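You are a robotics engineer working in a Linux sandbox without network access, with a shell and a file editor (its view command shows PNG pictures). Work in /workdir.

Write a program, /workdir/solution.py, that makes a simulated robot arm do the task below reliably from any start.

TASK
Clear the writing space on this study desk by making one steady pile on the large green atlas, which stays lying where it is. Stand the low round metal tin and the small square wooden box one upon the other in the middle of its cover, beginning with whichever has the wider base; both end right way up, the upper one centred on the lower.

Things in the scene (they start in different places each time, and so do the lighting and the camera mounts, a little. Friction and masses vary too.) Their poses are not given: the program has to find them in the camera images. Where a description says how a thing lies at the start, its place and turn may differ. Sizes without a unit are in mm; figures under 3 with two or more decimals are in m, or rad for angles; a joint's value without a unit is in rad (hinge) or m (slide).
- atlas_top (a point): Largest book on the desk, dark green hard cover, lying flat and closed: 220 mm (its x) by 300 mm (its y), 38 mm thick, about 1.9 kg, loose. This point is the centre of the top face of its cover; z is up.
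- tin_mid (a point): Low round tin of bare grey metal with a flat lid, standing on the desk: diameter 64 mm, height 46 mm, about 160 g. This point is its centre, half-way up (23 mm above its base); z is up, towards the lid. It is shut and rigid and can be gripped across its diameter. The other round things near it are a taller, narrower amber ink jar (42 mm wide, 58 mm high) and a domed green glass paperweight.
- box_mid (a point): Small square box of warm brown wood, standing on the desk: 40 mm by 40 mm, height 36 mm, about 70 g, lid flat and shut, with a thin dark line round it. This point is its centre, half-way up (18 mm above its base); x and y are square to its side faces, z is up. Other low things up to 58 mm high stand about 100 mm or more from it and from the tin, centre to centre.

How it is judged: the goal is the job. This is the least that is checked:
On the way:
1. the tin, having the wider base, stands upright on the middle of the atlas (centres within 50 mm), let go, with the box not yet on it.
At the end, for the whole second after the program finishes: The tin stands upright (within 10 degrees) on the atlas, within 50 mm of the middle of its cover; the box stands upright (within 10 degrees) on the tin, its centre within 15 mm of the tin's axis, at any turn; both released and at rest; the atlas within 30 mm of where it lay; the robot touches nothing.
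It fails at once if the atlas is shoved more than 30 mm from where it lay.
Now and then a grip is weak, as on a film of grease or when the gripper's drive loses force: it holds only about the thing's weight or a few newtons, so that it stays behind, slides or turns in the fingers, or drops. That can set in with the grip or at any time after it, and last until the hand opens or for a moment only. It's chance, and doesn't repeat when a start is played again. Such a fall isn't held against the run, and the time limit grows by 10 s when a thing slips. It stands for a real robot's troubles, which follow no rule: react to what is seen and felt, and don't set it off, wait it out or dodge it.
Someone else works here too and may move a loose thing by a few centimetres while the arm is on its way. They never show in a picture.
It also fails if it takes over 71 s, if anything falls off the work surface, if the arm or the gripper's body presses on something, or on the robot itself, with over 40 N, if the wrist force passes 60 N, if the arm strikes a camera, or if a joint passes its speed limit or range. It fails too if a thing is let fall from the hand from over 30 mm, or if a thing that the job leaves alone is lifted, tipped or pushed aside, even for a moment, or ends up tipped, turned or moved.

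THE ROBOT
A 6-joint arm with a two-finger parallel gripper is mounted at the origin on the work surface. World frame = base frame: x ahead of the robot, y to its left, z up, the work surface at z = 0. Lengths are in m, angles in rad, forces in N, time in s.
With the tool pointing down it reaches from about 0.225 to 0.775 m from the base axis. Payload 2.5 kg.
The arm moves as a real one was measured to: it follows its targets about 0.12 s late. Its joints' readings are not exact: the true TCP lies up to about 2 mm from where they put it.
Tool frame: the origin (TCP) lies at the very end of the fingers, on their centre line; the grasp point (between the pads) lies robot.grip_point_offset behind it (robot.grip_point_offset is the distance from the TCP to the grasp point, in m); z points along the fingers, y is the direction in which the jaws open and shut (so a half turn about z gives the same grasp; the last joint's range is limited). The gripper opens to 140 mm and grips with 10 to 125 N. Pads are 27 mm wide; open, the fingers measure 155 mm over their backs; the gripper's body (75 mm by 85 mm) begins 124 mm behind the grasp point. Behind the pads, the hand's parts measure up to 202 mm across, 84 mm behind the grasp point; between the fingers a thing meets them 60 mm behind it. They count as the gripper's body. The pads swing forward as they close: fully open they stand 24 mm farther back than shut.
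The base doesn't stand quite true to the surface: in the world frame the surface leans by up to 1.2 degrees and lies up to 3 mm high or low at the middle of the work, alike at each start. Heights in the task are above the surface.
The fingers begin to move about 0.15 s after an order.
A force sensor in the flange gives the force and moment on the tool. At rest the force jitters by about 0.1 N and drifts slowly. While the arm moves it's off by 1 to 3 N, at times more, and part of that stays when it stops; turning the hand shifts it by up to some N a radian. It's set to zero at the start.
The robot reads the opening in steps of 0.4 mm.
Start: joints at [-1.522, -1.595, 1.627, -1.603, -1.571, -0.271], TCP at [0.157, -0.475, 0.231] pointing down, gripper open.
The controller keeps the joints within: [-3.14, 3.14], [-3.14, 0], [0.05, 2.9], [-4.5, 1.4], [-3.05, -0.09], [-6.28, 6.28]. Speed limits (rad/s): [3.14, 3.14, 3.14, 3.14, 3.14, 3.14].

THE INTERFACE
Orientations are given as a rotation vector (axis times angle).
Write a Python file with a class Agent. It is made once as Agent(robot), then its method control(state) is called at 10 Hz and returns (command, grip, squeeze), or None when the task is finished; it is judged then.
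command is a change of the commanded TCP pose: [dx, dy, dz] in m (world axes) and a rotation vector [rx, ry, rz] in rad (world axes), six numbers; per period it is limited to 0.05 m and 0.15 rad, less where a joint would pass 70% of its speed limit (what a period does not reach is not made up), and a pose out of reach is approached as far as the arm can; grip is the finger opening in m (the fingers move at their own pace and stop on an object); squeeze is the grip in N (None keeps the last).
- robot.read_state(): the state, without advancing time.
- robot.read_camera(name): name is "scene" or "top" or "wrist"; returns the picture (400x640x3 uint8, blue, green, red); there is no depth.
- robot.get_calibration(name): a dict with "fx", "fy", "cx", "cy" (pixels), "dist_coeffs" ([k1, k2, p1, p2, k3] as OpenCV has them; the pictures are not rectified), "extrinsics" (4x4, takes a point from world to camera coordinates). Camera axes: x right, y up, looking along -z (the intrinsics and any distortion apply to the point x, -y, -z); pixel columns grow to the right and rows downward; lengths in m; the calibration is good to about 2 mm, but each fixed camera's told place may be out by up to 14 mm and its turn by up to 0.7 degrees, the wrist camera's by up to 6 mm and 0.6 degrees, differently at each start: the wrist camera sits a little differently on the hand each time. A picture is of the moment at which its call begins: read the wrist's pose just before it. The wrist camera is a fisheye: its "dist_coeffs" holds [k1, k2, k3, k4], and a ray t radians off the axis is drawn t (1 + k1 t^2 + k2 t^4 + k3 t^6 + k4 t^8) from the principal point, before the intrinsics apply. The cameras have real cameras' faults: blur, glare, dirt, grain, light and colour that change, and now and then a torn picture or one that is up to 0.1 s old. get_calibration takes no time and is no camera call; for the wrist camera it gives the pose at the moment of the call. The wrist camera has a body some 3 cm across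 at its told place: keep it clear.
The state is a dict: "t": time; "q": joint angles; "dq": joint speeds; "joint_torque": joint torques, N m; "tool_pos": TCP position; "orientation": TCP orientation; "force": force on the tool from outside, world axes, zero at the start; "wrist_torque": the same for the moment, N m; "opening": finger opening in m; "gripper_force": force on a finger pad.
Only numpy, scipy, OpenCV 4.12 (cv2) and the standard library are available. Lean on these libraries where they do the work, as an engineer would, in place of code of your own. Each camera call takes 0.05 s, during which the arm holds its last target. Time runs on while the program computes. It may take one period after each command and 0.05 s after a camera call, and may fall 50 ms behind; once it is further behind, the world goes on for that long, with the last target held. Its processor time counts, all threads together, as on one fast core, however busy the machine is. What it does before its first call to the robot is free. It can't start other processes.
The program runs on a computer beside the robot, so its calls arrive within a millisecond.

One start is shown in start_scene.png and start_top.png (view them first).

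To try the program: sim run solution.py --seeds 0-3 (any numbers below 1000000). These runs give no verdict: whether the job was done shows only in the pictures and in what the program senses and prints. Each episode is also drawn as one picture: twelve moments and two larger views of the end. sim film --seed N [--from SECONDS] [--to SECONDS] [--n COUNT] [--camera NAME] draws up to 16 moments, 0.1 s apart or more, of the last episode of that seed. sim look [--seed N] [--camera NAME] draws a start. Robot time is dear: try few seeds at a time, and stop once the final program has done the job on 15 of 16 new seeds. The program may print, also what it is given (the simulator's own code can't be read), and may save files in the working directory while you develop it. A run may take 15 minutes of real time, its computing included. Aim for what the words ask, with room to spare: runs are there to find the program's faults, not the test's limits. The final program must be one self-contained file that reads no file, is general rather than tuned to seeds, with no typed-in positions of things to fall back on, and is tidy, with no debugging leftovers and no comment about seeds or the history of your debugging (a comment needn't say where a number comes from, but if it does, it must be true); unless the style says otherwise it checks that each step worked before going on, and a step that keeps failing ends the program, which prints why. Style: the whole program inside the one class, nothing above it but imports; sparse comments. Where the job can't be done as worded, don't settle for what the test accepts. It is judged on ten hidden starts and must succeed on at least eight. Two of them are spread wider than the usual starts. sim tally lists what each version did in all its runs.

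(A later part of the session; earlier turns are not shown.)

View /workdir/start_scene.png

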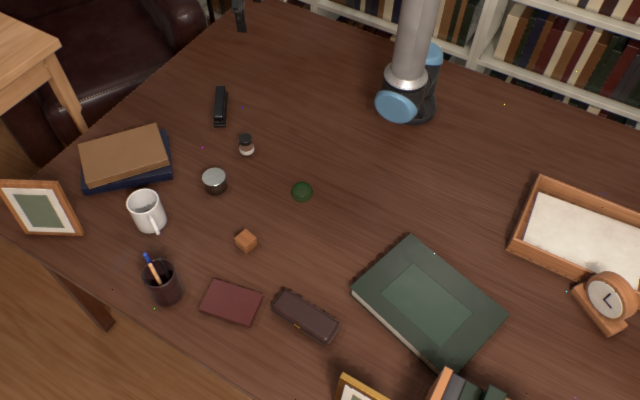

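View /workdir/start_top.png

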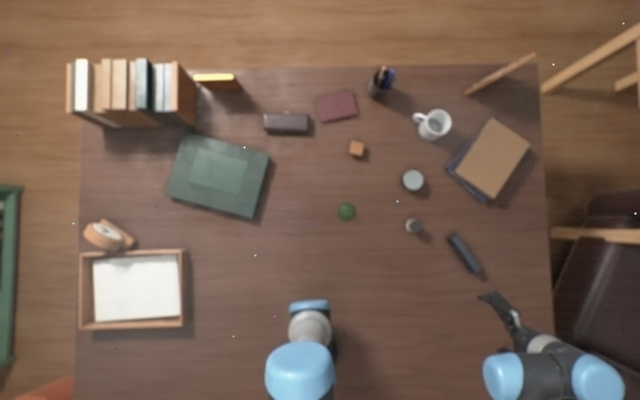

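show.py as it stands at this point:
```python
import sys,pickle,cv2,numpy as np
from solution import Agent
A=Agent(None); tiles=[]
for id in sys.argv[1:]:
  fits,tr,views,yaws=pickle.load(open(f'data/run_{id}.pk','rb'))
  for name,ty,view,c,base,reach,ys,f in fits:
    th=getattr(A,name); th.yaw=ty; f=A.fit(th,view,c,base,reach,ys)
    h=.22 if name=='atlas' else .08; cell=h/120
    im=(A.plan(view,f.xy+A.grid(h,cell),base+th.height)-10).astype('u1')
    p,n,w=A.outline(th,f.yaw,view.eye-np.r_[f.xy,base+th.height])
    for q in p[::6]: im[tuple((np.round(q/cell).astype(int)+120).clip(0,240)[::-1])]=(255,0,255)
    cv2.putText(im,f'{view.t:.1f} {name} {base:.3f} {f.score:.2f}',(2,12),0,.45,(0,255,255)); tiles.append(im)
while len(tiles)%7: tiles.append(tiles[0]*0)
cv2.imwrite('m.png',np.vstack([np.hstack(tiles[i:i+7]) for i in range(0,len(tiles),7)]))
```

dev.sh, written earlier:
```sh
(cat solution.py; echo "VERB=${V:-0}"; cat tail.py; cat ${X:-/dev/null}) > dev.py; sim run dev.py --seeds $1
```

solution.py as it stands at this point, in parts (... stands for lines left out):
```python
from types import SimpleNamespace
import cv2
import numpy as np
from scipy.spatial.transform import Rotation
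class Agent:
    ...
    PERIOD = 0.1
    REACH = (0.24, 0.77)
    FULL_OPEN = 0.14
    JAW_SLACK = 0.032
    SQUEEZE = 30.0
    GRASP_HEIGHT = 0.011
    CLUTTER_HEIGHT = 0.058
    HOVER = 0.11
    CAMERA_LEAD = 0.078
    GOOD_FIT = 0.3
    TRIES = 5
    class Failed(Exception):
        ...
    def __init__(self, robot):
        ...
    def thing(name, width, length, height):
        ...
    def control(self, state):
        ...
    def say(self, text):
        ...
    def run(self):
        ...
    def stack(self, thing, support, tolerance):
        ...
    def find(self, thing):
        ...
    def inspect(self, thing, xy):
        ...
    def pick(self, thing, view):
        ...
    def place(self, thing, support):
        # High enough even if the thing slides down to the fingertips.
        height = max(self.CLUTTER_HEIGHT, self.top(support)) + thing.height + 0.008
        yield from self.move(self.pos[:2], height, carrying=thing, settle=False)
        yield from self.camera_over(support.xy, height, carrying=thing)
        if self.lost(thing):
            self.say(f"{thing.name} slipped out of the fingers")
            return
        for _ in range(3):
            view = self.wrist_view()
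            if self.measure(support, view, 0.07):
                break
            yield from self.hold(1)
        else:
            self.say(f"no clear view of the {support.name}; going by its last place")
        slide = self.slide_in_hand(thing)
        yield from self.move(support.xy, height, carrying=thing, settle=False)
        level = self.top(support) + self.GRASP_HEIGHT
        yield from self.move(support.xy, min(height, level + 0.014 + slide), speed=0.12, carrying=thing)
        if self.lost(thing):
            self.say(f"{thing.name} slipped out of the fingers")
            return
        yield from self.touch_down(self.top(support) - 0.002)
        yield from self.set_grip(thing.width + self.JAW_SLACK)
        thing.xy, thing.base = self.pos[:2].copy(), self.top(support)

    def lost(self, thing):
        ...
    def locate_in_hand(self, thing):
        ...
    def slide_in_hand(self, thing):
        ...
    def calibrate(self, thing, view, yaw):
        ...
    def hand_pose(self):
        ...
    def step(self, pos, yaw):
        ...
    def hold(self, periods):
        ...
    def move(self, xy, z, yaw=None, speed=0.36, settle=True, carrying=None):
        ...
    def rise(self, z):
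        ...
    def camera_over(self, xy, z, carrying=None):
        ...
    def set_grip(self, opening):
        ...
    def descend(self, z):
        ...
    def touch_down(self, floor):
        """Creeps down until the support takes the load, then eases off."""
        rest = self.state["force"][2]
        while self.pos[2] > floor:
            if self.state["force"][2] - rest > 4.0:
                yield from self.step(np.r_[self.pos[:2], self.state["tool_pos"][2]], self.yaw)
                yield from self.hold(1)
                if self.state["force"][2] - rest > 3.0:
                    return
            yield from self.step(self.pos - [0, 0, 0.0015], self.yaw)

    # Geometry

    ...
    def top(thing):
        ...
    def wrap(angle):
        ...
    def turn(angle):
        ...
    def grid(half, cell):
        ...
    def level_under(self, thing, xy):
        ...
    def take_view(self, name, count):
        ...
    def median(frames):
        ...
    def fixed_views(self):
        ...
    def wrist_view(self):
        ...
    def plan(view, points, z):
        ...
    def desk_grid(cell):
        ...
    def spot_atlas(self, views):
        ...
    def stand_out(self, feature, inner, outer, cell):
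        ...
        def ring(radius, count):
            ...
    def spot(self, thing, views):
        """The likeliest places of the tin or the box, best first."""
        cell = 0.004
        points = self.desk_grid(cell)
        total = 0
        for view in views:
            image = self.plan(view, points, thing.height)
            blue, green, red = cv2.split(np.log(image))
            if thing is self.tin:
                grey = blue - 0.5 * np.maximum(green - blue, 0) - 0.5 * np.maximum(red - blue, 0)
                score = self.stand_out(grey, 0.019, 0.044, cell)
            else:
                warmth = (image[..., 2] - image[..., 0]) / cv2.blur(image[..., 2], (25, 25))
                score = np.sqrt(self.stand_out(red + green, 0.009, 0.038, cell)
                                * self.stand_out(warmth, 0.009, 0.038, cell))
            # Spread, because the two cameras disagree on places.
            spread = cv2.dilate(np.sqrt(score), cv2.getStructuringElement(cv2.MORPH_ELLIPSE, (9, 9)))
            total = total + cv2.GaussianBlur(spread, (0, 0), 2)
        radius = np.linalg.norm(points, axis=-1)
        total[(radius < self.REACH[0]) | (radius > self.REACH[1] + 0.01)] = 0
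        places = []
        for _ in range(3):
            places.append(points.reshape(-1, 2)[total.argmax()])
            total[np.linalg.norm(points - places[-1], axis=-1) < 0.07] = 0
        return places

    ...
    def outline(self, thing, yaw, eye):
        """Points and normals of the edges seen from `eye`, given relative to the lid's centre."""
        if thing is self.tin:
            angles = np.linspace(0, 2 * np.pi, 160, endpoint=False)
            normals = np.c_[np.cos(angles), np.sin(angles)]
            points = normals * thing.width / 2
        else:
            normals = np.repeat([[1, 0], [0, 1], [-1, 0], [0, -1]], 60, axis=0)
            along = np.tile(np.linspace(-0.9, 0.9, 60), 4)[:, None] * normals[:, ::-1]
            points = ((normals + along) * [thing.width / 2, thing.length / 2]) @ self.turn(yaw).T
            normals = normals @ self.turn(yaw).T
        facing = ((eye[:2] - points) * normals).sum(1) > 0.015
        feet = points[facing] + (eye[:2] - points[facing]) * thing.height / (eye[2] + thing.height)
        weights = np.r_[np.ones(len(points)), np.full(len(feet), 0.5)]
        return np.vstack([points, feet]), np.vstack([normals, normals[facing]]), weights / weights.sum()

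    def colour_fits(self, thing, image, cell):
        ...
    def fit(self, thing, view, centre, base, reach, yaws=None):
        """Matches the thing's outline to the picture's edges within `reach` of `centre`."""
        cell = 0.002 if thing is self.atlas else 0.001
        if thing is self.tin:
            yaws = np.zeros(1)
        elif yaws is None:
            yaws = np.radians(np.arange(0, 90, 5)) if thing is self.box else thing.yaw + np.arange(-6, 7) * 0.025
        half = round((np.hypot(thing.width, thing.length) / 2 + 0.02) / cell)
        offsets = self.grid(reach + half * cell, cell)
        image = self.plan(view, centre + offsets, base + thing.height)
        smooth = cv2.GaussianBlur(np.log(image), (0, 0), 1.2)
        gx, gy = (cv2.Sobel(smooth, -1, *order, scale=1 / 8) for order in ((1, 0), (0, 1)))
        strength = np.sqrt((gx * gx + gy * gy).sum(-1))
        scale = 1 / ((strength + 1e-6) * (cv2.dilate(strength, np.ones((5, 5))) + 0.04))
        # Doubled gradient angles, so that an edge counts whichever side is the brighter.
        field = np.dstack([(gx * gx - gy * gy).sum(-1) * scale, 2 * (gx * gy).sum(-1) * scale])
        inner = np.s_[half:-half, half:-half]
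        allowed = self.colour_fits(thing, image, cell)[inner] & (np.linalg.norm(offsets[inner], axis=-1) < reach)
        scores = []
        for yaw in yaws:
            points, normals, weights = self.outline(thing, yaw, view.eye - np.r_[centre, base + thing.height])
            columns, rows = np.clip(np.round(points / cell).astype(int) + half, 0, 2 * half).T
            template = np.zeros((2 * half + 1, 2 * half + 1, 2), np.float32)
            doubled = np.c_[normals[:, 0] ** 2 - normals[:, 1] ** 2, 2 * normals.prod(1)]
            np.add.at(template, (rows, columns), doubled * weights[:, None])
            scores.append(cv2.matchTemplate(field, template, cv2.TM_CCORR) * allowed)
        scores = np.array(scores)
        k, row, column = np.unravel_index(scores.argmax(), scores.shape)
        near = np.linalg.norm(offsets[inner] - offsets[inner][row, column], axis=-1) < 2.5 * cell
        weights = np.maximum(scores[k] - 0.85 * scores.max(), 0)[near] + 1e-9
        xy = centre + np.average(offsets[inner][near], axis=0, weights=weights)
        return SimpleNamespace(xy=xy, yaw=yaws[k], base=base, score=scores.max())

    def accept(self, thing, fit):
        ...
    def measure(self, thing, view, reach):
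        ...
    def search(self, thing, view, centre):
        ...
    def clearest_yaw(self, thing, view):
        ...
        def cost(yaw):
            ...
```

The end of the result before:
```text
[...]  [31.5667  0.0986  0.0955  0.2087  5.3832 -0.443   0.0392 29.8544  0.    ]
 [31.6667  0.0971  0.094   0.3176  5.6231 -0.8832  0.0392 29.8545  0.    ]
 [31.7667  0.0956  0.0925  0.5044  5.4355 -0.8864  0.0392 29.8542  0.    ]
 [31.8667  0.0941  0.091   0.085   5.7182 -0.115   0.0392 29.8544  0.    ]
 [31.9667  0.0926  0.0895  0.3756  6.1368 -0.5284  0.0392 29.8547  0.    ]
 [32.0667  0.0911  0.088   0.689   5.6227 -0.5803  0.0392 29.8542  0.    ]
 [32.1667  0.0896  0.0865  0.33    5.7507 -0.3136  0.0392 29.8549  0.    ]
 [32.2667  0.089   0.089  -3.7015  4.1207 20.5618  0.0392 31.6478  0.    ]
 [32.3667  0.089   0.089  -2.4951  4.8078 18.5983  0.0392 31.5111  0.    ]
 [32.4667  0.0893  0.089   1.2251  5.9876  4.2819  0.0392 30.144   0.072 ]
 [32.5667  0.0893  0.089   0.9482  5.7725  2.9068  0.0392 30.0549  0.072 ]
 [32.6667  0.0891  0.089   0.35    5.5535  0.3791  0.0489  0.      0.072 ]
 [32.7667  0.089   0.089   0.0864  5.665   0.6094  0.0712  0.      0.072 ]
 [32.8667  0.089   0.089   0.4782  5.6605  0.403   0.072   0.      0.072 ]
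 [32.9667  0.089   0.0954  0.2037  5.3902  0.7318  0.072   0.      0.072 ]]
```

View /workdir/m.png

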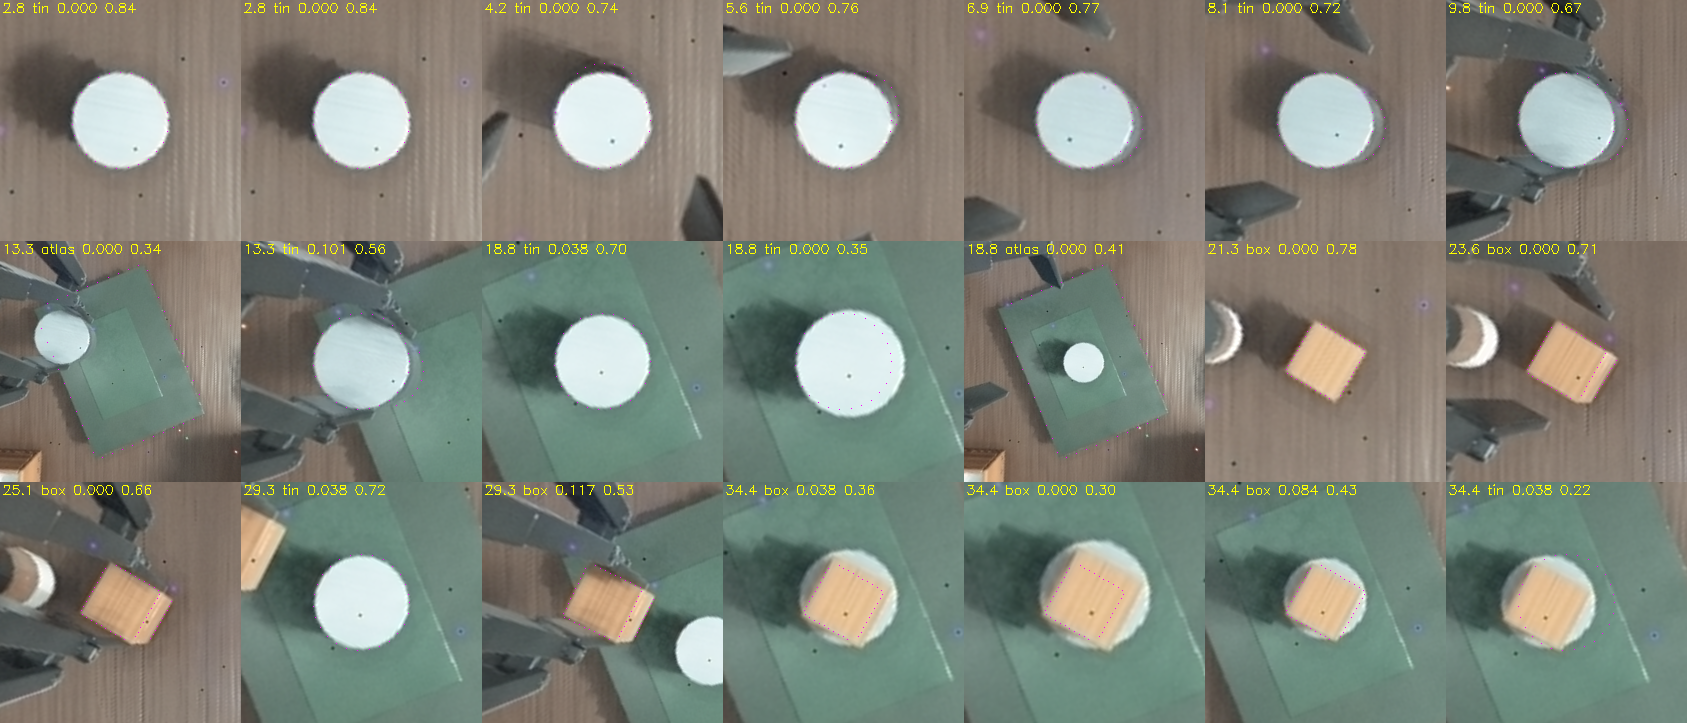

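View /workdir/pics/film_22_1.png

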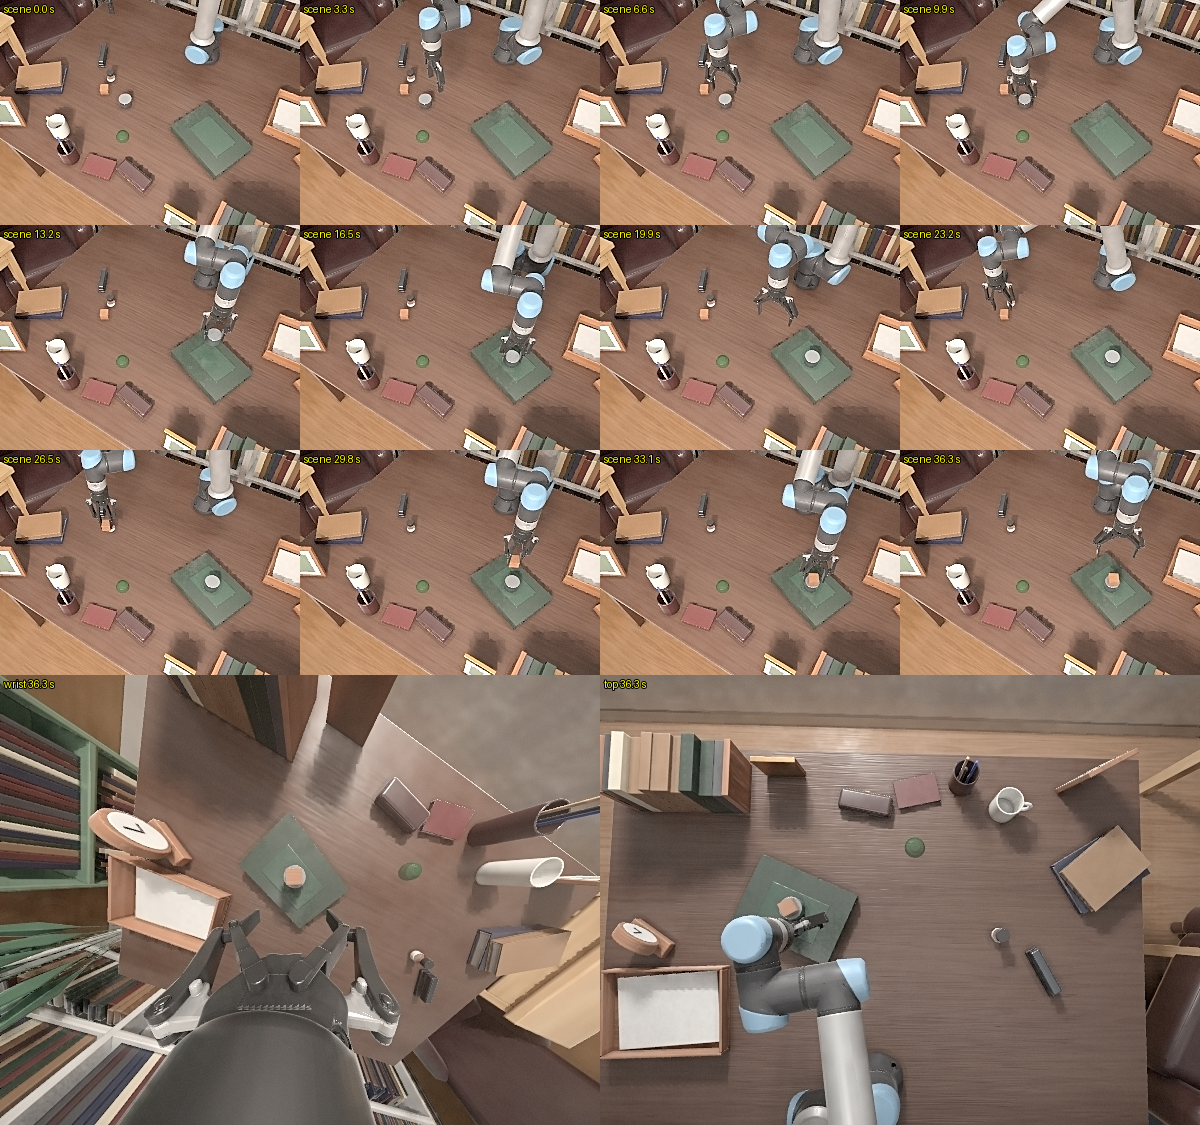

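```bash
cd /workdir; python3 - <<'E'
s=open('solution.py').read()
s=s.replace('''            if self.state["force"][2] - rest > 4.0:
                yield from self.step(np.r_[self.pos[:2], self.state["tool_pos"][2]], self.yaw)
                yield from self.hold(1)
                if self.state["force"][2] - rest > 3.0:
                    return
            yield from self.step(self.pos - [0, 0, 0.0015], self.yaw)
''','''            if self.state["force"][2] - rest > 3.0:
                yield from self.step(np.r_[self.pos[:2], self.state["tool_pos"][2]], self.yaw)
                if self.state["force"][2] - rest > 3.0:
                    return
            yield from self.step(self.pos - [0, 0, 0.001], self.yaw)
''')
s=s.replace("level + 0.014 + slide","level + 0.008 + slide")
s=s.replace("        if thing is self.tin:\n            return (green","        if thing is self.tin and self.box.base != self.top(self.tin):\n            return (green")
open('solution.py','w').write(s)
E
V=1 sh dev.sh 8-13
```

```text
seed 8: ran (34.22 s, 0.37 s of it while the program computed)
  peaks (forces smoothed over 0.04 s; joint_speed as a share of its limit): {'wrist_N': 13.69, 'joint_speed': 0.45}; upsets: ['tin was moved 16 mm at 1.4 s']
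  printed:
          fit 2.0 tin base 0.000 r 0.085 -> [ 429.6 -355. ] 0 s=0.83 cpu 0.03
          fit 2.0 tin base 0.000 r 0.03 -> [ 429.6 -355. ] 0 s=0.84 cpu 0.01
          fit 3.6 tin base 0.000 r 0.03 -> [ 426.1 -357.5] 0 s=0.72 cpu 0.02
          fit 4.9 tin base 0.000 r 0.03 -> [ 428.  -354.7] 0 s=0.75 cpu 0.02
          fit 6.3 tin base 0.000 r 0.03 -> [ 430.9 -354.3] 0 s=0.72 cpu 0.02
          fit 7.3 tin base 0.000 r 0.06 -> [ 429.9 -358.3] 0 s=0.74 cpu 0.02
          fit 9.1 tin base 0.000 r 0.025 -> [ 430.3 -358.4] 0 s=0.69 cpu 0.02
          fit 13.4 atlas base 0.000 r 0.07 -> [525.9 267.1] 86 s=0.39 cpu 0.13
          fit 13.4 tin base 0.101 r 0.025 -> [467.3 227.3] 0 s=0.54 cpu 0.01
          touch from 0.0570 at [0.526  0.2671 0.0428] f [3.2 1.5 7.5]
          fit 18.9 tin base 0.038 r 0.085 -> [526.1 267.7] 0 s=0.65 cpu 0.03
          fit 18.9 atlas base 0.000 r 0.03 -> [525.5 267.7] 86 s=0.45 cpu 0.09
     18.9 s  tin is on the atlas, 1 mm off centre
          fit 20.8 box base 0.000 r 0.085 -> [431.7 -94. ] 20 s=0.75 cpu 0.13
          fit 22.9 box base 0.000 r 0.06 -> [432.  -94.5] 15 s=0.69 cpu 0.08
          fit 24.5 box base 0.000 r 0.025 -> [432.  -94.9] -70 s=0.64 cpu 0.01
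          fit 27.4 tin base 0.038 r 0.07 -> [526.2 267.9] 0 s=0.70 cpu 0.02
          fit 27.4 box base 0.117 r 0.025 -> [456.6 233. ] 27 s=0.49 cpu 0.01
          touch from 0.1030 at [0.5265 0.2681 0.0915] f [ 3.2  1.5 12. ]
          fit 32.3 box base 0.038 r 0.085 -> [527.1 268.7] 25 s=0.40 cpu 0.16
          fit 32.3 box base 0.084 r 0.085 -> [525.9 268.7] 25 s=0.41 cpu 0.16
          fit 32.3 tin base 0.038 r 0.03 -> [526.3 268. ] 0 s=0.65 cpu 0.01
     32.3 s  box is on the tin, 1 mm off centre
     32.3 s  the pile stands
    id faaf01 shift [ 2.  -1.4 -5.1]
seed 9: ran (34.65 s, 0.4 s of it while the program computed)
  peaks (forces smoothed over 0.04 s; joint_speed as a share of its limit): {'wrist_N': 13.34, 'joint_speed': 0.43}; upsets: ['tin was moved 22 mm at 1.9 s']
  printed:
          fit 2.6 tin base 0.000 r 0.085 -> [ 502.4 -247.5] 0 s=0.81 cpu 0.02
          fit 2.6 tin base 0.000 r 0.03 -> [ 502.3 -247.5] 0 s=0.83 cpu 0.01
          fit 4.1 tin base 0.000 r 0.03 -> [ 503.3 -247.5] 0 s=0.76 cpu 0.01
          fit 5.4 tin base 0.000 r 0.03 -> [ 501.4 -247.1] 0 s=0.75 cpu 0.01
          fit 6.8 tin base 0.000 r 0.03 -> [ 500.2 -245.4] 0 s=0.74 cpu 0.01
          fit 7.8 tin base 0.000 r 0.06 -> [ 502.2 -244.6] 0 s=0.71 cpu 0.02
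          fit 9.6 tin base 0.000 r 0.025 -> [ 502.9 -244.5] 0 s=0.54 cpu 0.01
          fit 13.6 atlas base 0.000 r 0.07 -> [612.6 309.7] 23 s=0.43 cpu 0.11
          fit 13.6 tin base 0.101 r 0.025 -> [548.7 288.5] 0 s=0.52 cpu 0.02
          touch from 0.0570 at [0.6128 0.3098 0.0436] f [-6.2  1.5 10.7]
          fit 19.1 tin base 0.000 r 0.085 -> [611.6 307.8] 0 s=0.35 cpu 0.03
          fit 19.1 tin base 0.038 r 0.085 -> [613.5 310.9] 0 s=0.69 cpu 0.03
          fit 19.1 atlas base 0.000 r 0.03 -> [613.6 309.6] 23 s=0.48 cpu 0.08
     19.1 s  tin is on the atlas, 1 mm off centre
          fit 21.0 box base 0.000 r 0.085 -> [558.4 -76.4] 55 s=0.80 cpu 0.15
          fit 23.2 box base 0.000 r 0.06 -> [557.9 -76.5] 55 s=0.64 cpu 0.11
          fit 24.8 box base 0.000 r 0.025 -> [558.8 -77.2] 55 s=0.50 cpu 0.01
          fit 27.8 tin base 0.038 r 0.07 -> [613.6 311. ] 0 s=0.70 cpu 0.03
          fit 27.8 box base 0.117 r 0.025 -> [544.3 275. ] 27 s=0.45 cpu 0.01
          touch from 0.1030 at [0.614  0.3111 0.0914] f [-3.   2.2  6.8]
          fit 32.7 box base 0.000 r 0.085 -> [609.1 306. ] 25 s=0.42 cpu 0.13
          fit 32.7 box base 0.084 r 0.085 -> [613.2 311.9] 25 s=0.46 cpu 0.15
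          fit 32.7 box base 0.038 r 0.085 -> [610.8 309.2] 25 s=0.46 cpu 0.15
          fit 32.7 tin base 0.038 r 0.03 -> [613.6 311. ] 0 s=0.51 cpu 0.01
     32.7 s  box is on the tin, 1 mm off centre
     32.7 s  the pile stands
    id 5ab998 shift [-0.6  2.4 -3.9]
seed 10: ran (35.03 s, 0.38 s of it while the program computed)
  peaks (forces smoothed over 0.04 s; joint_speed as a share of its limit): {'wrist_N': 8.2, 'joint_speed': 0.43}
  printed:
          fit 2.8 tin base 0.000 r 0.085 -> [ 463.2 -143.1] 0 s=0.82 cpu 0.03
          fit 2.8 tin base 0.000 r 0.03 -> [ 463.2 -143.1] 0 s=0.83 cpu 0.02
          fit 3.8 tin base 0.000 r 0.03 -> [ 460.9 -145.4] 0 s=0.76 cpu 0.02
          fit 5.2 tin base 0.000 r 0.03 -> [ 465.3 -143.4] 0 s=0.74 cpu 0.02
          fit 6.5 tin base 0.000 r 0.03 -> [ 469.4 -145.4] 0 s=0.70 cpu 0.01
          fit 7.7 tin base 0.000 r 0.06 -> [ 464.5 -149.3] 0 s=0.69 cpu 0.02
          fit 9.4 tin base 0.000 r 0.025 -> [ 463.9 -149.7] 0 s=0.63 cpu 0.02
          fit 12.8 atlas base 0.000 r 0.07 -> [623.4 263.7] 20 s=0.41 cpu 0.13
          fit 12.8 tin base 0.101 r 0.025 -> [554.4 237. ] 0 s=0.52 cpu 0.01
          touch from 0.0570 at [0.6235 0.2637 0.0451] f [-1.8 -2.8  7.6]
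          fit 18.1 tin base 0.038 r 0.085 -> [623.9 264.5] 0 s=0.70 cpu 0.04
          fit 18.1 atlas base 0.000 r 0.03 -> [624.2 263.6] 19 s=0.43 cpu 0.09
     18.1 s  tin is on the atlas, 1 mm off centre
          fit 20.7 box base 0.000 r 0.085 -> [ 503.6 -319.7] 80 s=0.78 cpu 0.16
          fit 22.4 box base 0.000 r 0.06 -> [ 502.3 -320.3] 80 s=0.52 cpu 0.12
          fit 23.9 box base 0.000 r 0.025 -> [ 501.9 -321. ] -10 s=0.52 cpu 0.01
          fit 28.1 tin base 0.038 r 0.07 -> [623.7 264.7] 0 s=0.72 cpu 0.03
          fit 28.1 box base 0.117 r 0.025 -> [552.5 234. ] 23 s=0.50 cpu 0.01
          touch from 0.1030 at [0.6239 0.2648 0.0891] f [-0.1 -2.1  6.3]
          fit 33.1 box base 0.038 r 0.085 -> [624.7 265.9] 20 s=0.41 cpu 0.16
          fit 33.1 box base 0.084 r 0.085 -> [624.5 266. ] 20 s=0.42 cpu 0.16
          fit 33.1 tin base 0.038 r 0.03 -> [623.9 265.1] 0 s=0.63 cpu 0.02
     33.1 s  box is on the tin, 1 mm off centre
     33.1 s  the pile stands
    id 25ebf7 shift [ 3.6 -4.7  1.2]
seed 11: ran (33.36 s, 0.31 s of it while the program computed)
  peaks (forces smoothed over 0.04 s; joint_speed as a share of its limit): {'wrist_N': 13.67, 'joint_speed': 0.43}
  printed:
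          fit 1.8 tin base 0.000 r 0.085 -> [ 340.5 -391.8] 0 s=0.80 cpu 0.04
          fit 1.8 tin base 0.000 r 0.03 -> [ 340.6 -391.8] 0 s=0.81 cpu 0.01
          fit 3.4 tin base 0.000 r 0.03 -> [ 340.1 -397.8] 0 s=0.76 cpu 0.02
          fit 4.7 tin base 0.000 r 0.03 -> [ 339.6 -392.5] 0 s=0.73 cpu 0.02
          fit 6.1 tin base 0.000 r 0.03 -> [ 343.1 -388.5] 0 s=0.71 cpu 0.01
          fit 7.2 tin base 0.000 r 0.06 -> [ 345.8 -394.5] 0 s=0.72 cpu 0.02
          fit 9.0 tin base 0.000 r 0.025 -> [ 346.6 -394.8] 0 s=0.66 cpu 0.01
          fit 13.4 atlas base 0.000 r 0.07 -> [482.6 254.9] 6 s=0.30 cpu 0.13
          fit 13.4 tin base 0.101 r 0.025 -> [411.3 203.3] 0 s=0.55 cpu 0.01
          touch from 0.0570 at [0.4829 0.255  0.0423] f [-1.9  1.1 12.7]
          fit 19.0 tin base 0.038 r 0.085 -> [483.2 255.8] 0 s=0.62 cpu 0.04
          fit 19.0 atlas base 0.000 r 0.03 -> [482.4 255.2] 5 s=0.39 cpu 0.09
     19.0 s  tin is on the atlas, 1 mm off centre
          fit 20.6 box base 0.000 r 0.085 -> [556.4 -27.7] 40 s=0.78 cpu 0.15
          fit 22.4 box base 0.000 r 0.06 -> [556.9 -27.1] 40 s=0.56 cpu 0.13
          fit 24.0 box base 0.000 r 0.025 -> [557.5 -27.4] 40 s=0.50 cpu 0.01
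          fit 26.7 tin base 0.038 r 0.07 -> [483.3 255.9] 0 s=0.65 cpu 0.02
          fit 26.7 box base 0.117 r 0.025 -> [414.7 218.8] 28 s=0.49 cpu 0.01
          touch from 0.1030 at [0.4838 0.2561 0.0924] f [ 0.3  0.7 10.9]
          fit 31.5 box base 0.038 r 0.085 -> [479.9 253.4] 25 s=0.45 cpu 0.15
          fit 31.5 box base 0.084 r 0.085 -> [482.  255.9] 25 s=0.49 cpu 0.15
          fit 31.5 tin base 0.038 r 0.03 -> [483.1 255.8] 0 s=0.54 cpu 0.02
     31.5 s  box is on the tin, 1 mm off centre
     31.5 s  the pile stands
    id 1d7873 shift [ 5.2  2.6 -2.6]
seed 12: ran (33.57 s, 0.33 s of it while the program computed)
  peaks (forces smoothed over 0.04 s; joint_speed as a share of its limit): {'wrist_N': 11.35, 'joint_speed': 0.43}
  printed:
          fit 2.9 tin base 0.000 r 0.085 -> [ 661.9 -247.5] 0 s=0.79 cpu 0.03
          fit 2.9 tin base 0.000 r 0.03 -> [ 661.9 -247.5] 0 s=0.80 cpu 0.01
          fit 4.0 tin base 0.000 r 0.03 -> [ 661.1 -247.5] 0 s=0.74 cpu 0.02
          fit 5.3 tin base 0.000 r 0.03 -> [ 659.9 -247.1] 0 s=0.74 cpu 0.02
          fit 6.7 tin base 0.000 r 0.03 -> [ 658.6 -247.8] 0 s=0.72 cpu 0.02
          fit 7.7 tin base 0.000 r 0.06 -> [ 660.  -249.1] 0 s=0.74 cpu 0.03
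          fit 9.5 tin base 0.000 r 0.025 -> [ 660.3 -249.5] 0 s=0.66 cpu 0.02
          fit 13.2 atlas base 0.000 r 0.07 -> [456.5 184. ] 144 s=0.34 cpu 0.13
          fit 13.2 tin base 0.101 r 0.025 -> [393.3 151.5] 0 s=0.66 cpu 0.01
          touch from 0.0570 at [0.4568 0.1841 0.045 ] f [-2.3 -1.1 10.4]
          fit 18.5 tin base 0.038 r 0.085 -> [456.7 184.1] 0 s=0.81 cpu 0.03
          fit 18.5 tin base 0.000 r 0.085 -> [451.7 183.2] 0 s=0.35 cpu 0.04
          fit 18.5 atlas base 0.000 r 0.03 -> [460.5 180.3] 144 s=0.42 cpu 0.09
     18.5 s  tin is on the atlas, 5 mm off centre
          fit 20.1 box base 0.000 r 0.085 -> [ 471.5 -120.5] 60 s=0.73 cpu 0.14
          fit 22.5 box base 0.000 r 0.06 -> [ 471.3 -120.9] 60 s=0.67 cpu 0.12
          fit 24.1 box base 0.000 r 0.025 -> [ 471.7 -121.6] 60 s=0.49 cpu 0.01
          fit 26.8 tin base 0.038 r 0.07 -> [456.7 184.4] 0 s=0.80 cpu 0.02
          fit 26.8 box base 0.117 r 0.025 -> [384.5 153.5] 22 s=0.53 cpu 0.01
          touch from 0.1030 at [0.4571 0.1844 0.0921] f [-1.3 -0.6  8.8]
          fit 31.6 box base 0.038 r 0.085 -> [458.2 183.9] 25 s=0.35 cpu 0.14
          fit 31.6 box base 0.000 r 0.085 -> [453.8 180.4] 25 s=0.28 cpu 0.14
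          fit 31.6 box base 0.084 r 0.085 -> [457.1 184.3] 25 s=0.46 cpu 0.14
          fit 31.6 tin base 0.038 r 0.03 -> [456.9 184.6] 0 s=0.73 cpu 0.02
     31.6 s  box is on the tin, 0 mm off centre
     31.6 s  the pile stands
    id fbd82f shift [-1.2 -1.4 -5.7]
seed 13: ran (36.99 s, 0.49 s of it while the program computed)
  peaks (forces smoothed over 0.04 s; joint_speed as a share of its limit): {'wrist_N': 16.01, 'joint_speed': 0.43}; upsets: ['tin was moved 32 mm at 2.1 s']
  printed:
          fit 3.1 tin base 0.000 r 0.085 -> [ 641.8 -179.9] 0 s=0.83 cpu 0.03
          fit 4.0 tin base 0.000 r 0.085 -> [ 641.4 -179.3] 0 s=0.80 cpu 0.04
          fit 4.0 tin base 0.000 r 0.03 -> [ 641.4 -179.4] 0 s=0.82 cpu 0.02
          fit 5.1 tin base 0.000 r 0.03 -> [ 638.9 -177.8] 0 s=0.75 cpu 0.02
          fit 6.5 tin base 0.000 r 0.03 -> [ 641.2 -179.7] 0 s=0.79 cpu 0.02
          fit 7.8 tin base 0.000 r 0.03 -> [ 643.9 -179.3] 0 s=0.71 cpu 0.01
          fit 9.0 tin base 0.000 r 0.06 -> [ 641.6 -176.4] 0 s=0.73 cpu 0.02
          fit 10.7 tin base 0.000 r 0.025 -> [ 640.9 -176.4] 0 s=0.62 cpu 0.02
          fit 14.5 atlas base 0.000 r 0.07 -> [509.7 308.1] 59 s=0.38 cpu 0.10
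          fit 14.5 tin base 0.101 r 0.025 -> [446.3 268.4] 0 s=0.60 cpu 0.01
          touch from 0.0570 at [0.51   0.3082 0.0446] f [-1.5 -3.8 12.5]
          fit 19.9 tin base 0.000 r 0.085 -> [512.5 313.7] 0 s=0.34 cpu 0.04
          fit 19.9 tin base 0.038 r 0.085 -> [509.9 308.7] 0 s=0.76 cpu 0.04
          fit 19.9 atlas base 0.000 r 0.03 -> [511.  308.8] 57 s=0.48 cpu 0.10
     19.9 s  tin is on the atlas, 1 mm off centre
          fit 22.3 box base 0.000 r 0.085 -> [ 583.7 -210.3] 50 s=0.77 cpu 0.15
          fit 24.6 box base 0.000 r 0.06 -> [ 582.6 -210.8] 50 s=0.61 cpu 0.12
          fit 26.2 box base 0.000 r 0.025 -> [ 582.8 -211.2] 50 s=0.48 cpu 0.01
          fit 30.0 tin base 0.038 r 0.07 -> [509.8 308.7] 0 s=0.79 cpu 0.02
          fit 30.0 box base 0.117 r 0.025 -> [443.5 268. ] 31 s=0.43 cpu 0.01
          touch from 0.1030 at [0.5101 0.3088 0.0901] f [ 1.4 -2.5  7.1]
          fit 35.0 box base 0.000 r 0.085 -> [506.5 304.3] 30 s=0.31 cpu 0.16
          fit 35.0 box base 0.084 r 0.085 -> [510.1 309.4] 30 s=0.47 cpu 0.16
          fit 35.0 box base 0.038 r 0.085 -> [506.1 311.2] 30 s=0.39 cpu 0.15
          fit 35.0 tin base 0.038 r 0.03 -> [510.1 309.1] 0 s=0.66 cpu 0.02
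     35.0 s  box is on the tin, 0 mm off centre
     35.0 s  the pile stands
    id 11665b shift [-0.2  3.5 -3.4]
seed 8 drawn, picture: /workdir/pics/film_28_8.png
seed 9 drawn, picture: /workdir/pics/film_28_9.png
seed 10 drawn, picture: /workdir/pics/film_28_10.png
seed 11 drawn, picture: /workdir/pics/film_28_11.png
seed 12 drawn, picture: /workdir/pics/film_28_12.png
seed 13 drawn, picture: /workdir/pics/film_28_13.png
6 run
```

```bash
cd /workdir; cat > yaws.py <<'E'
import sys,pickle,cv2,numpy as np,glob,os
from solution import Agent
A=Agent(None); tiles=[]
fs=[f'data/run_{i}.pk' for i in sys.argv[1:]] or sorted(glob.glob('data/run_*'),key=os.path.getmtime)[-24:]
for fn in fs:
  fits,tr,views,yaws=pickle.load(open(fn,'rb'))
  for name,xy,ty,base,view,y in yaws:
    th=getattr(A,name); th.xy,th.yaw,th.base=xy,ty,base; y=A.clearest_yaw(th,view)
    im=(A.plan(view,xy+A.grid(.13,.001),base+.025)-10).clip(0,255).astype('u1')
    h=(th.width+A.JAW_SLACK)/2*1000
    for sg in(1,-1):
      P=np.array([[-13.5,h],[13.5,h],[13.5,h+9],[-13.5,h+9]])*sg@A.turn(y).T+130
      cv2.polylines(im,[P.round().astype('i4')],True,(0,255,255))
    cv2.putText(im,fn[9:15],(2,12),0,.45,(0,255,255)); tiles.append(im)
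while len(tiles)%7: tiles.append(tiles[0]*0)
cv2.imwrite('y.png',np.vstack([np.hstack(tiles[i:i+7]) for i in range(0,len(tiles),7)]))
E
python3 yaws.py; python3 show.py 5ab998 fbd82f
```

View /workdir/y.png

View /workdir/m.png

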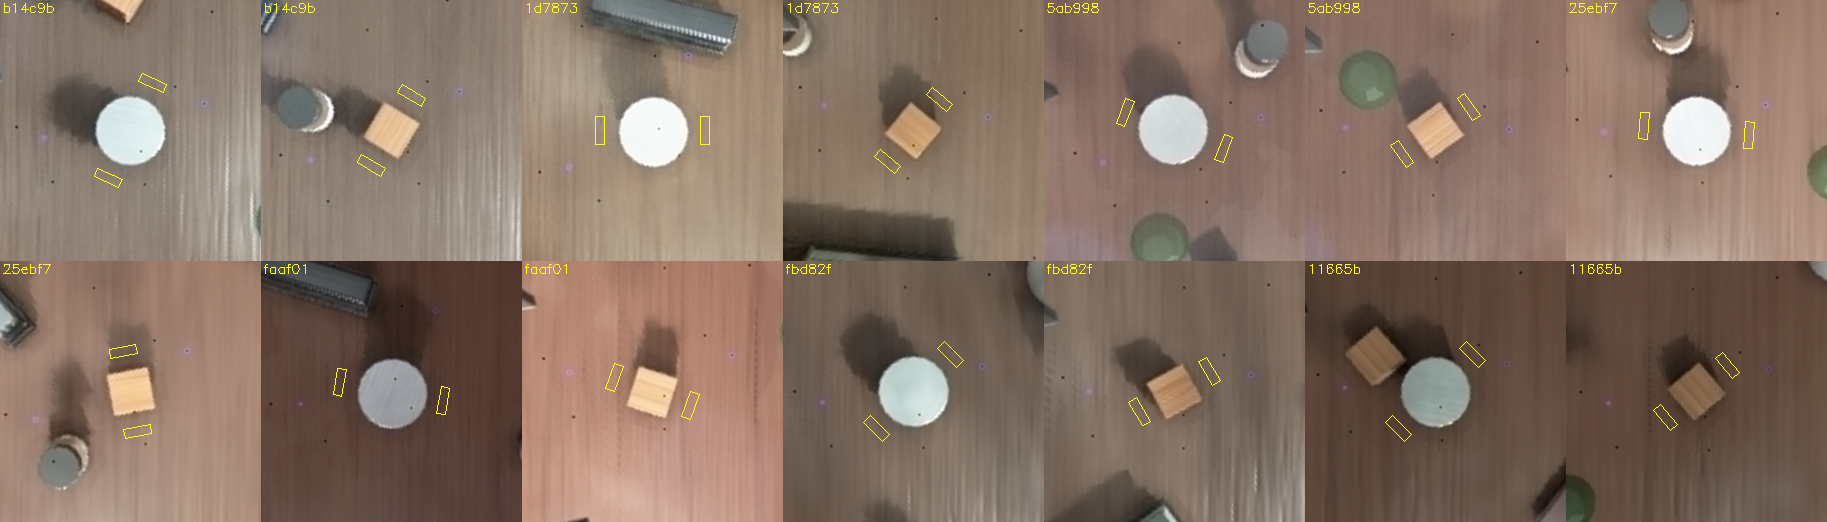

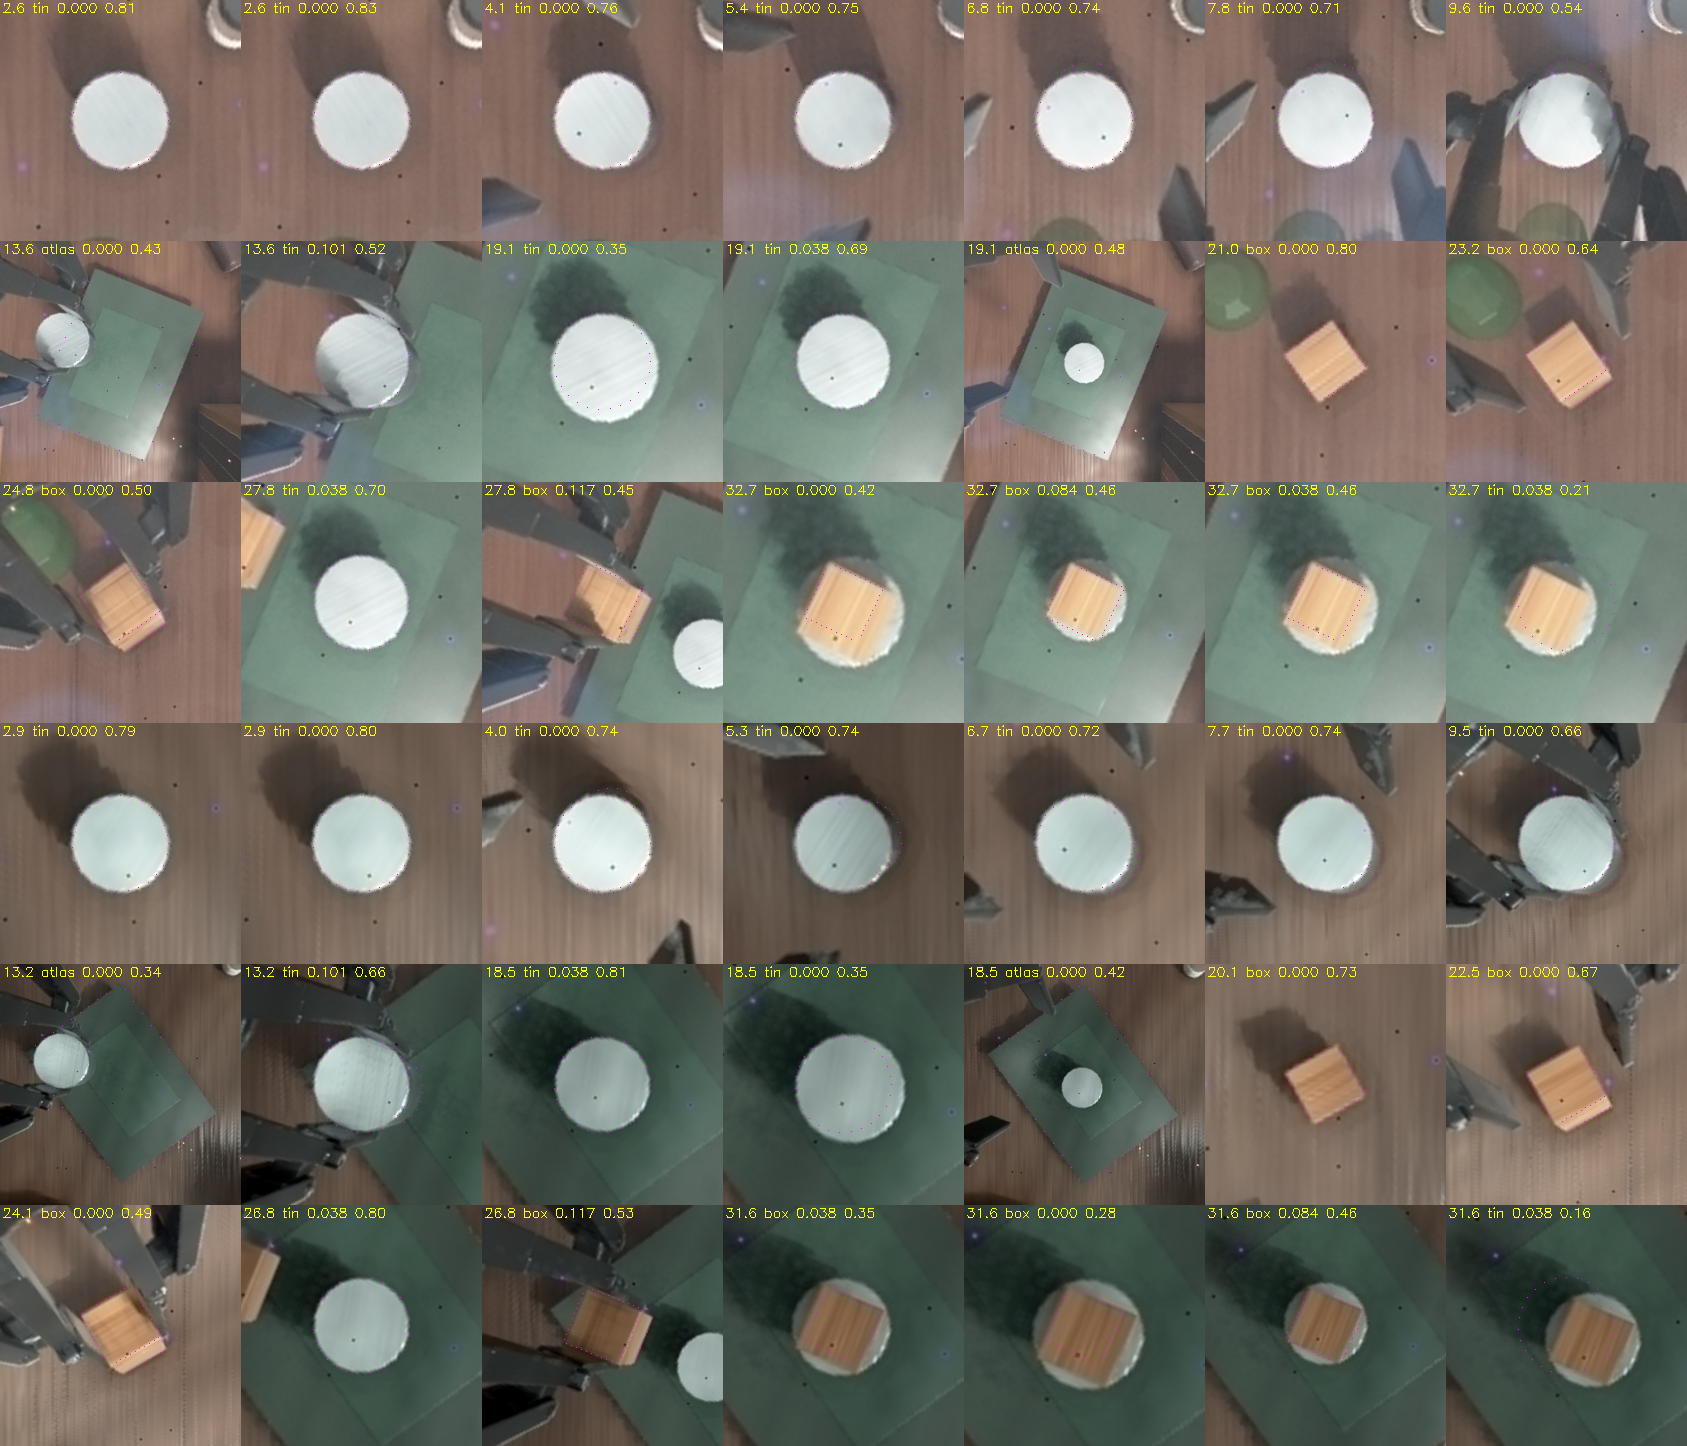

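```bash
cd /workdir; python3 - <<'E'
s=open('solution.py').read()
s=s.replace('''        smooth = cv2.GaussianBlur(np.log(image), (0, 0), 1.2)
''','''        smooth = cv2.GaussianBlur(np.log(image), (0, 0), 1.2)
        smooth += self.CB * (smooth - smooth.mean(-1, keepdims=True))
''').replace("+ 0.04))","+ self.TAU))").replace("    TRIES = 5\n","    TRIES = 5\n    CB=0;TAU=.04\n")
open('exp.py','w').write(s)
E
cat > tune.py <<'E'
import pickle,glob,numpy as np,collections
from exp import Agent
A=Agent(None)
D=[pickle.load(open(f,'rb'))[0] for f in glob.glob('data/run_*')]
for cb,tau in((0,.04),(1.5,.04),(3,.04),(3,.07),(5,.07)):
  A.CB,A.TAU=cb,tau;R=collections.defaultdict(list)
  for fits in D:
    for name,ty,view,c,base,reach,ys,f in fits:
      if name!='atlas' and reach==.085 and f.score<max(g[7].score for g in fits if g[2] is view and g[0]==name): continue
      if name=='tin' and reach==.03: continue
      th=getattr(A,name);th.yaw=ty;g=A.fit(th,view,c,base,reach,ys)
      R[name,reach,round(base,3) if reach>.03 else 0].append((g.score,np.linalg.norm(g.xy-f.xy)*1e3))
      if reach==.085 and base==0: R[name,'null',0].append((max(A.fit(th,view,c+d,base,.085).score for d in([.15,0],[0,.15],[0,-.15])),0))
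  print(cb,tau)
  for k,v in R.items(): v=np.array(v);print('  ',k,v[:,0].min().round(2),v[:,0].mean().round(2),v[:,0].max().round(2),v[:,1].max().round(1))
E
python3 tune.py
```

```text
0 0.04
   ('tin', 0.06, 0.0) 0.69 0.72 0.74 0.0
   ('tin', 0.025, 0) 0.52 0.6 0.69 0.0
   ('atlas', 0.07, 0.0) 0.3 0.37 0.43 0.0
   ('tin', 0.085, 0.038) 0.62 0.7 0.81 0.0
   ('atlas', 0.03, 0) 0.39 0.44 0.48 0.0
   ('box', 0.085, 0.0) 0.73 0.77 0.8 0.0
   ('box', 'null', 0) 0.22 0.29 0.37 0.0
   ('box', 0.06, 0.0) 0.52 0.63 0.71 0.0
   ('box', 0.025, 0) 0.43 0.51 0.66 0.0
   ('tin', 0.07, 0.038) 0.65 0.73 0.8 0.0
   ('box', 0.085, 0.084) 0.41 0.45 0.49 0.0
   ('tin', 0.085, 0.0) 0.83 0.83 0.83 0.0
   ('tin', 'null', 0) 0.21 0.21 0.21 0.0
1.5 0.04
   ('tin', 0.06, 0.0) 0.7 0.73 0.76 0.1
   ('tin', 0.025, 0) 0.55 0.61 0.69 0.1
   ('atlas', 0.07, 0.0) 0.4 0.48 0.52 5.8
   ('tin', 0.085, 0.038) 0.63 0.71 0.81 0.0
   ('atlas', 0.03, 0) 0.49 0.55 0.62 8.5
   ('box', 0.085, 0.0) 0.72 0.77 0.8 0.0
   ('box', 'null', 0) 0.22 0.29 0.37 0.0
   ('box', 0.06, 0.0) 0.56 0.64 0.71 0.1
   ('box', 0.025, 0) 0.45 0.53 0.66 0.5
   ('tin', 0.07, 0.038) 0.66 0.73 0.8 0.0
   ('box', 0.085, 0.084) 0.51 0.54 0.56 1.3
   ('tin', 0.085, 0.0) 0.83 0.83 0.83 0.0
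   ('tin', 'null', 0) 0.2 0.2 0.2 0.0
3 0.04
   ('tin', 0.06, 0.0) 0.7 0.75 0.78 0.1
   ('tin', 0.025, 0) 0.56 0.62 0.7 0.2
   ('atlas', 0.07, 0.0) 0.45 0.54 0.59 5.9
   ('tin', 0.085, 0.038) 0.64 0.71 0.81 0.0
   ('atlas', 0.03, 0) 0.55 0.62 0.69 8.4
   ('box', 0.085, 0.0) 0.71 0.76 0.8 0.0
   ('box', 'null', 0) 0.22 0.29 0.38 0.0
   ('box', 0.06, 0.0) 0.56 0.64 0.71 0.2
   ('box', 0.025, 0) 0.46 0.55 0.66 1.1
   ('tin', 0.07, 0.038) 0.66 0.73 0.8 0.0
   ('box', 0.085, 0.084) 0.58 0.62 0.64 1.9
   ('tin', 0.085, 0.0) 0.83 0.83 0.83 0.0
   ('tin', 'null', 0) 0.2 0.2 0.2 0.0
3 0.07
   ('tin', 0.06, 0.0) 0.64 0.69 0.73 0.1
   ('tin', 0.025, 0) 0.5 0.57 0.65 0.2
   ('atlas', 0.07, 0.0) 0.39 0.48 0.52 5.9
   ('tin', 0.085, 0.038) 0.59 0.67 0.77 0.1
   ('atlas', 0.03, 0) 0.48 0.55 0.62 8.3
   ('box', 0.085, 0.0) 0.65 0.7 0.73 0.1
   ('box', 'null', 0) 0.21 0.26 0.33 0.0
   ('box', 0.06, 0.0) 0.51 0.58 0.64 0.2
   ('box', 0.025, 0) 0.41 0.49 0.6 1.1
   ('tin', 0.07, 0.038) 0.62 0.68 0.76 0.1
   ('box', 0.085, 0.084) 0.52 0.55 0.57 1.5
   ('tin', 0.085, 0.0) 0.78 0.78 0.78 0.0
   ('tin', 'null', 0) 0.18 0.18 0.18 0.0
5 0.07
   ('tin', 0.06, 0.0) 0.66 0.7 0.74 0.2
   ('tin', 0.025, 0) 0.52 0.58 0.65 0.2
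   ('atlas', 0.07, 0.0) 0.44 0.54 0.58 5.8
   ('tin', 0.085, 0.038) 0.61 0.68 0.77 0.1
   ('atlas', 0.03, 0) 0.55 0.62 0.68 7.6
   ('box', 0.085, 0.0) 0.63 0.7 0.73 0.1
   ('box', 'null', 0) 0.21 0.26 0.33 0.0
   ('box', 0.06, 0.0) 0.5 0.58 0.65 0.2
   ('box', 0.025, 0) 0.44 0.51 0.59 3.4
   ('tin', 0.07, 0.038) 0.63 0.7 0.77 0.1
   ('box', 0.085, 0.084) 0.61 0.62 0.65 2.1
   ('tin', 0.085, 0.0) 0.78 0.78 0.78 0.0
   ('tin', 'null', 0) 0.18 0.18 0.18 0.0
```

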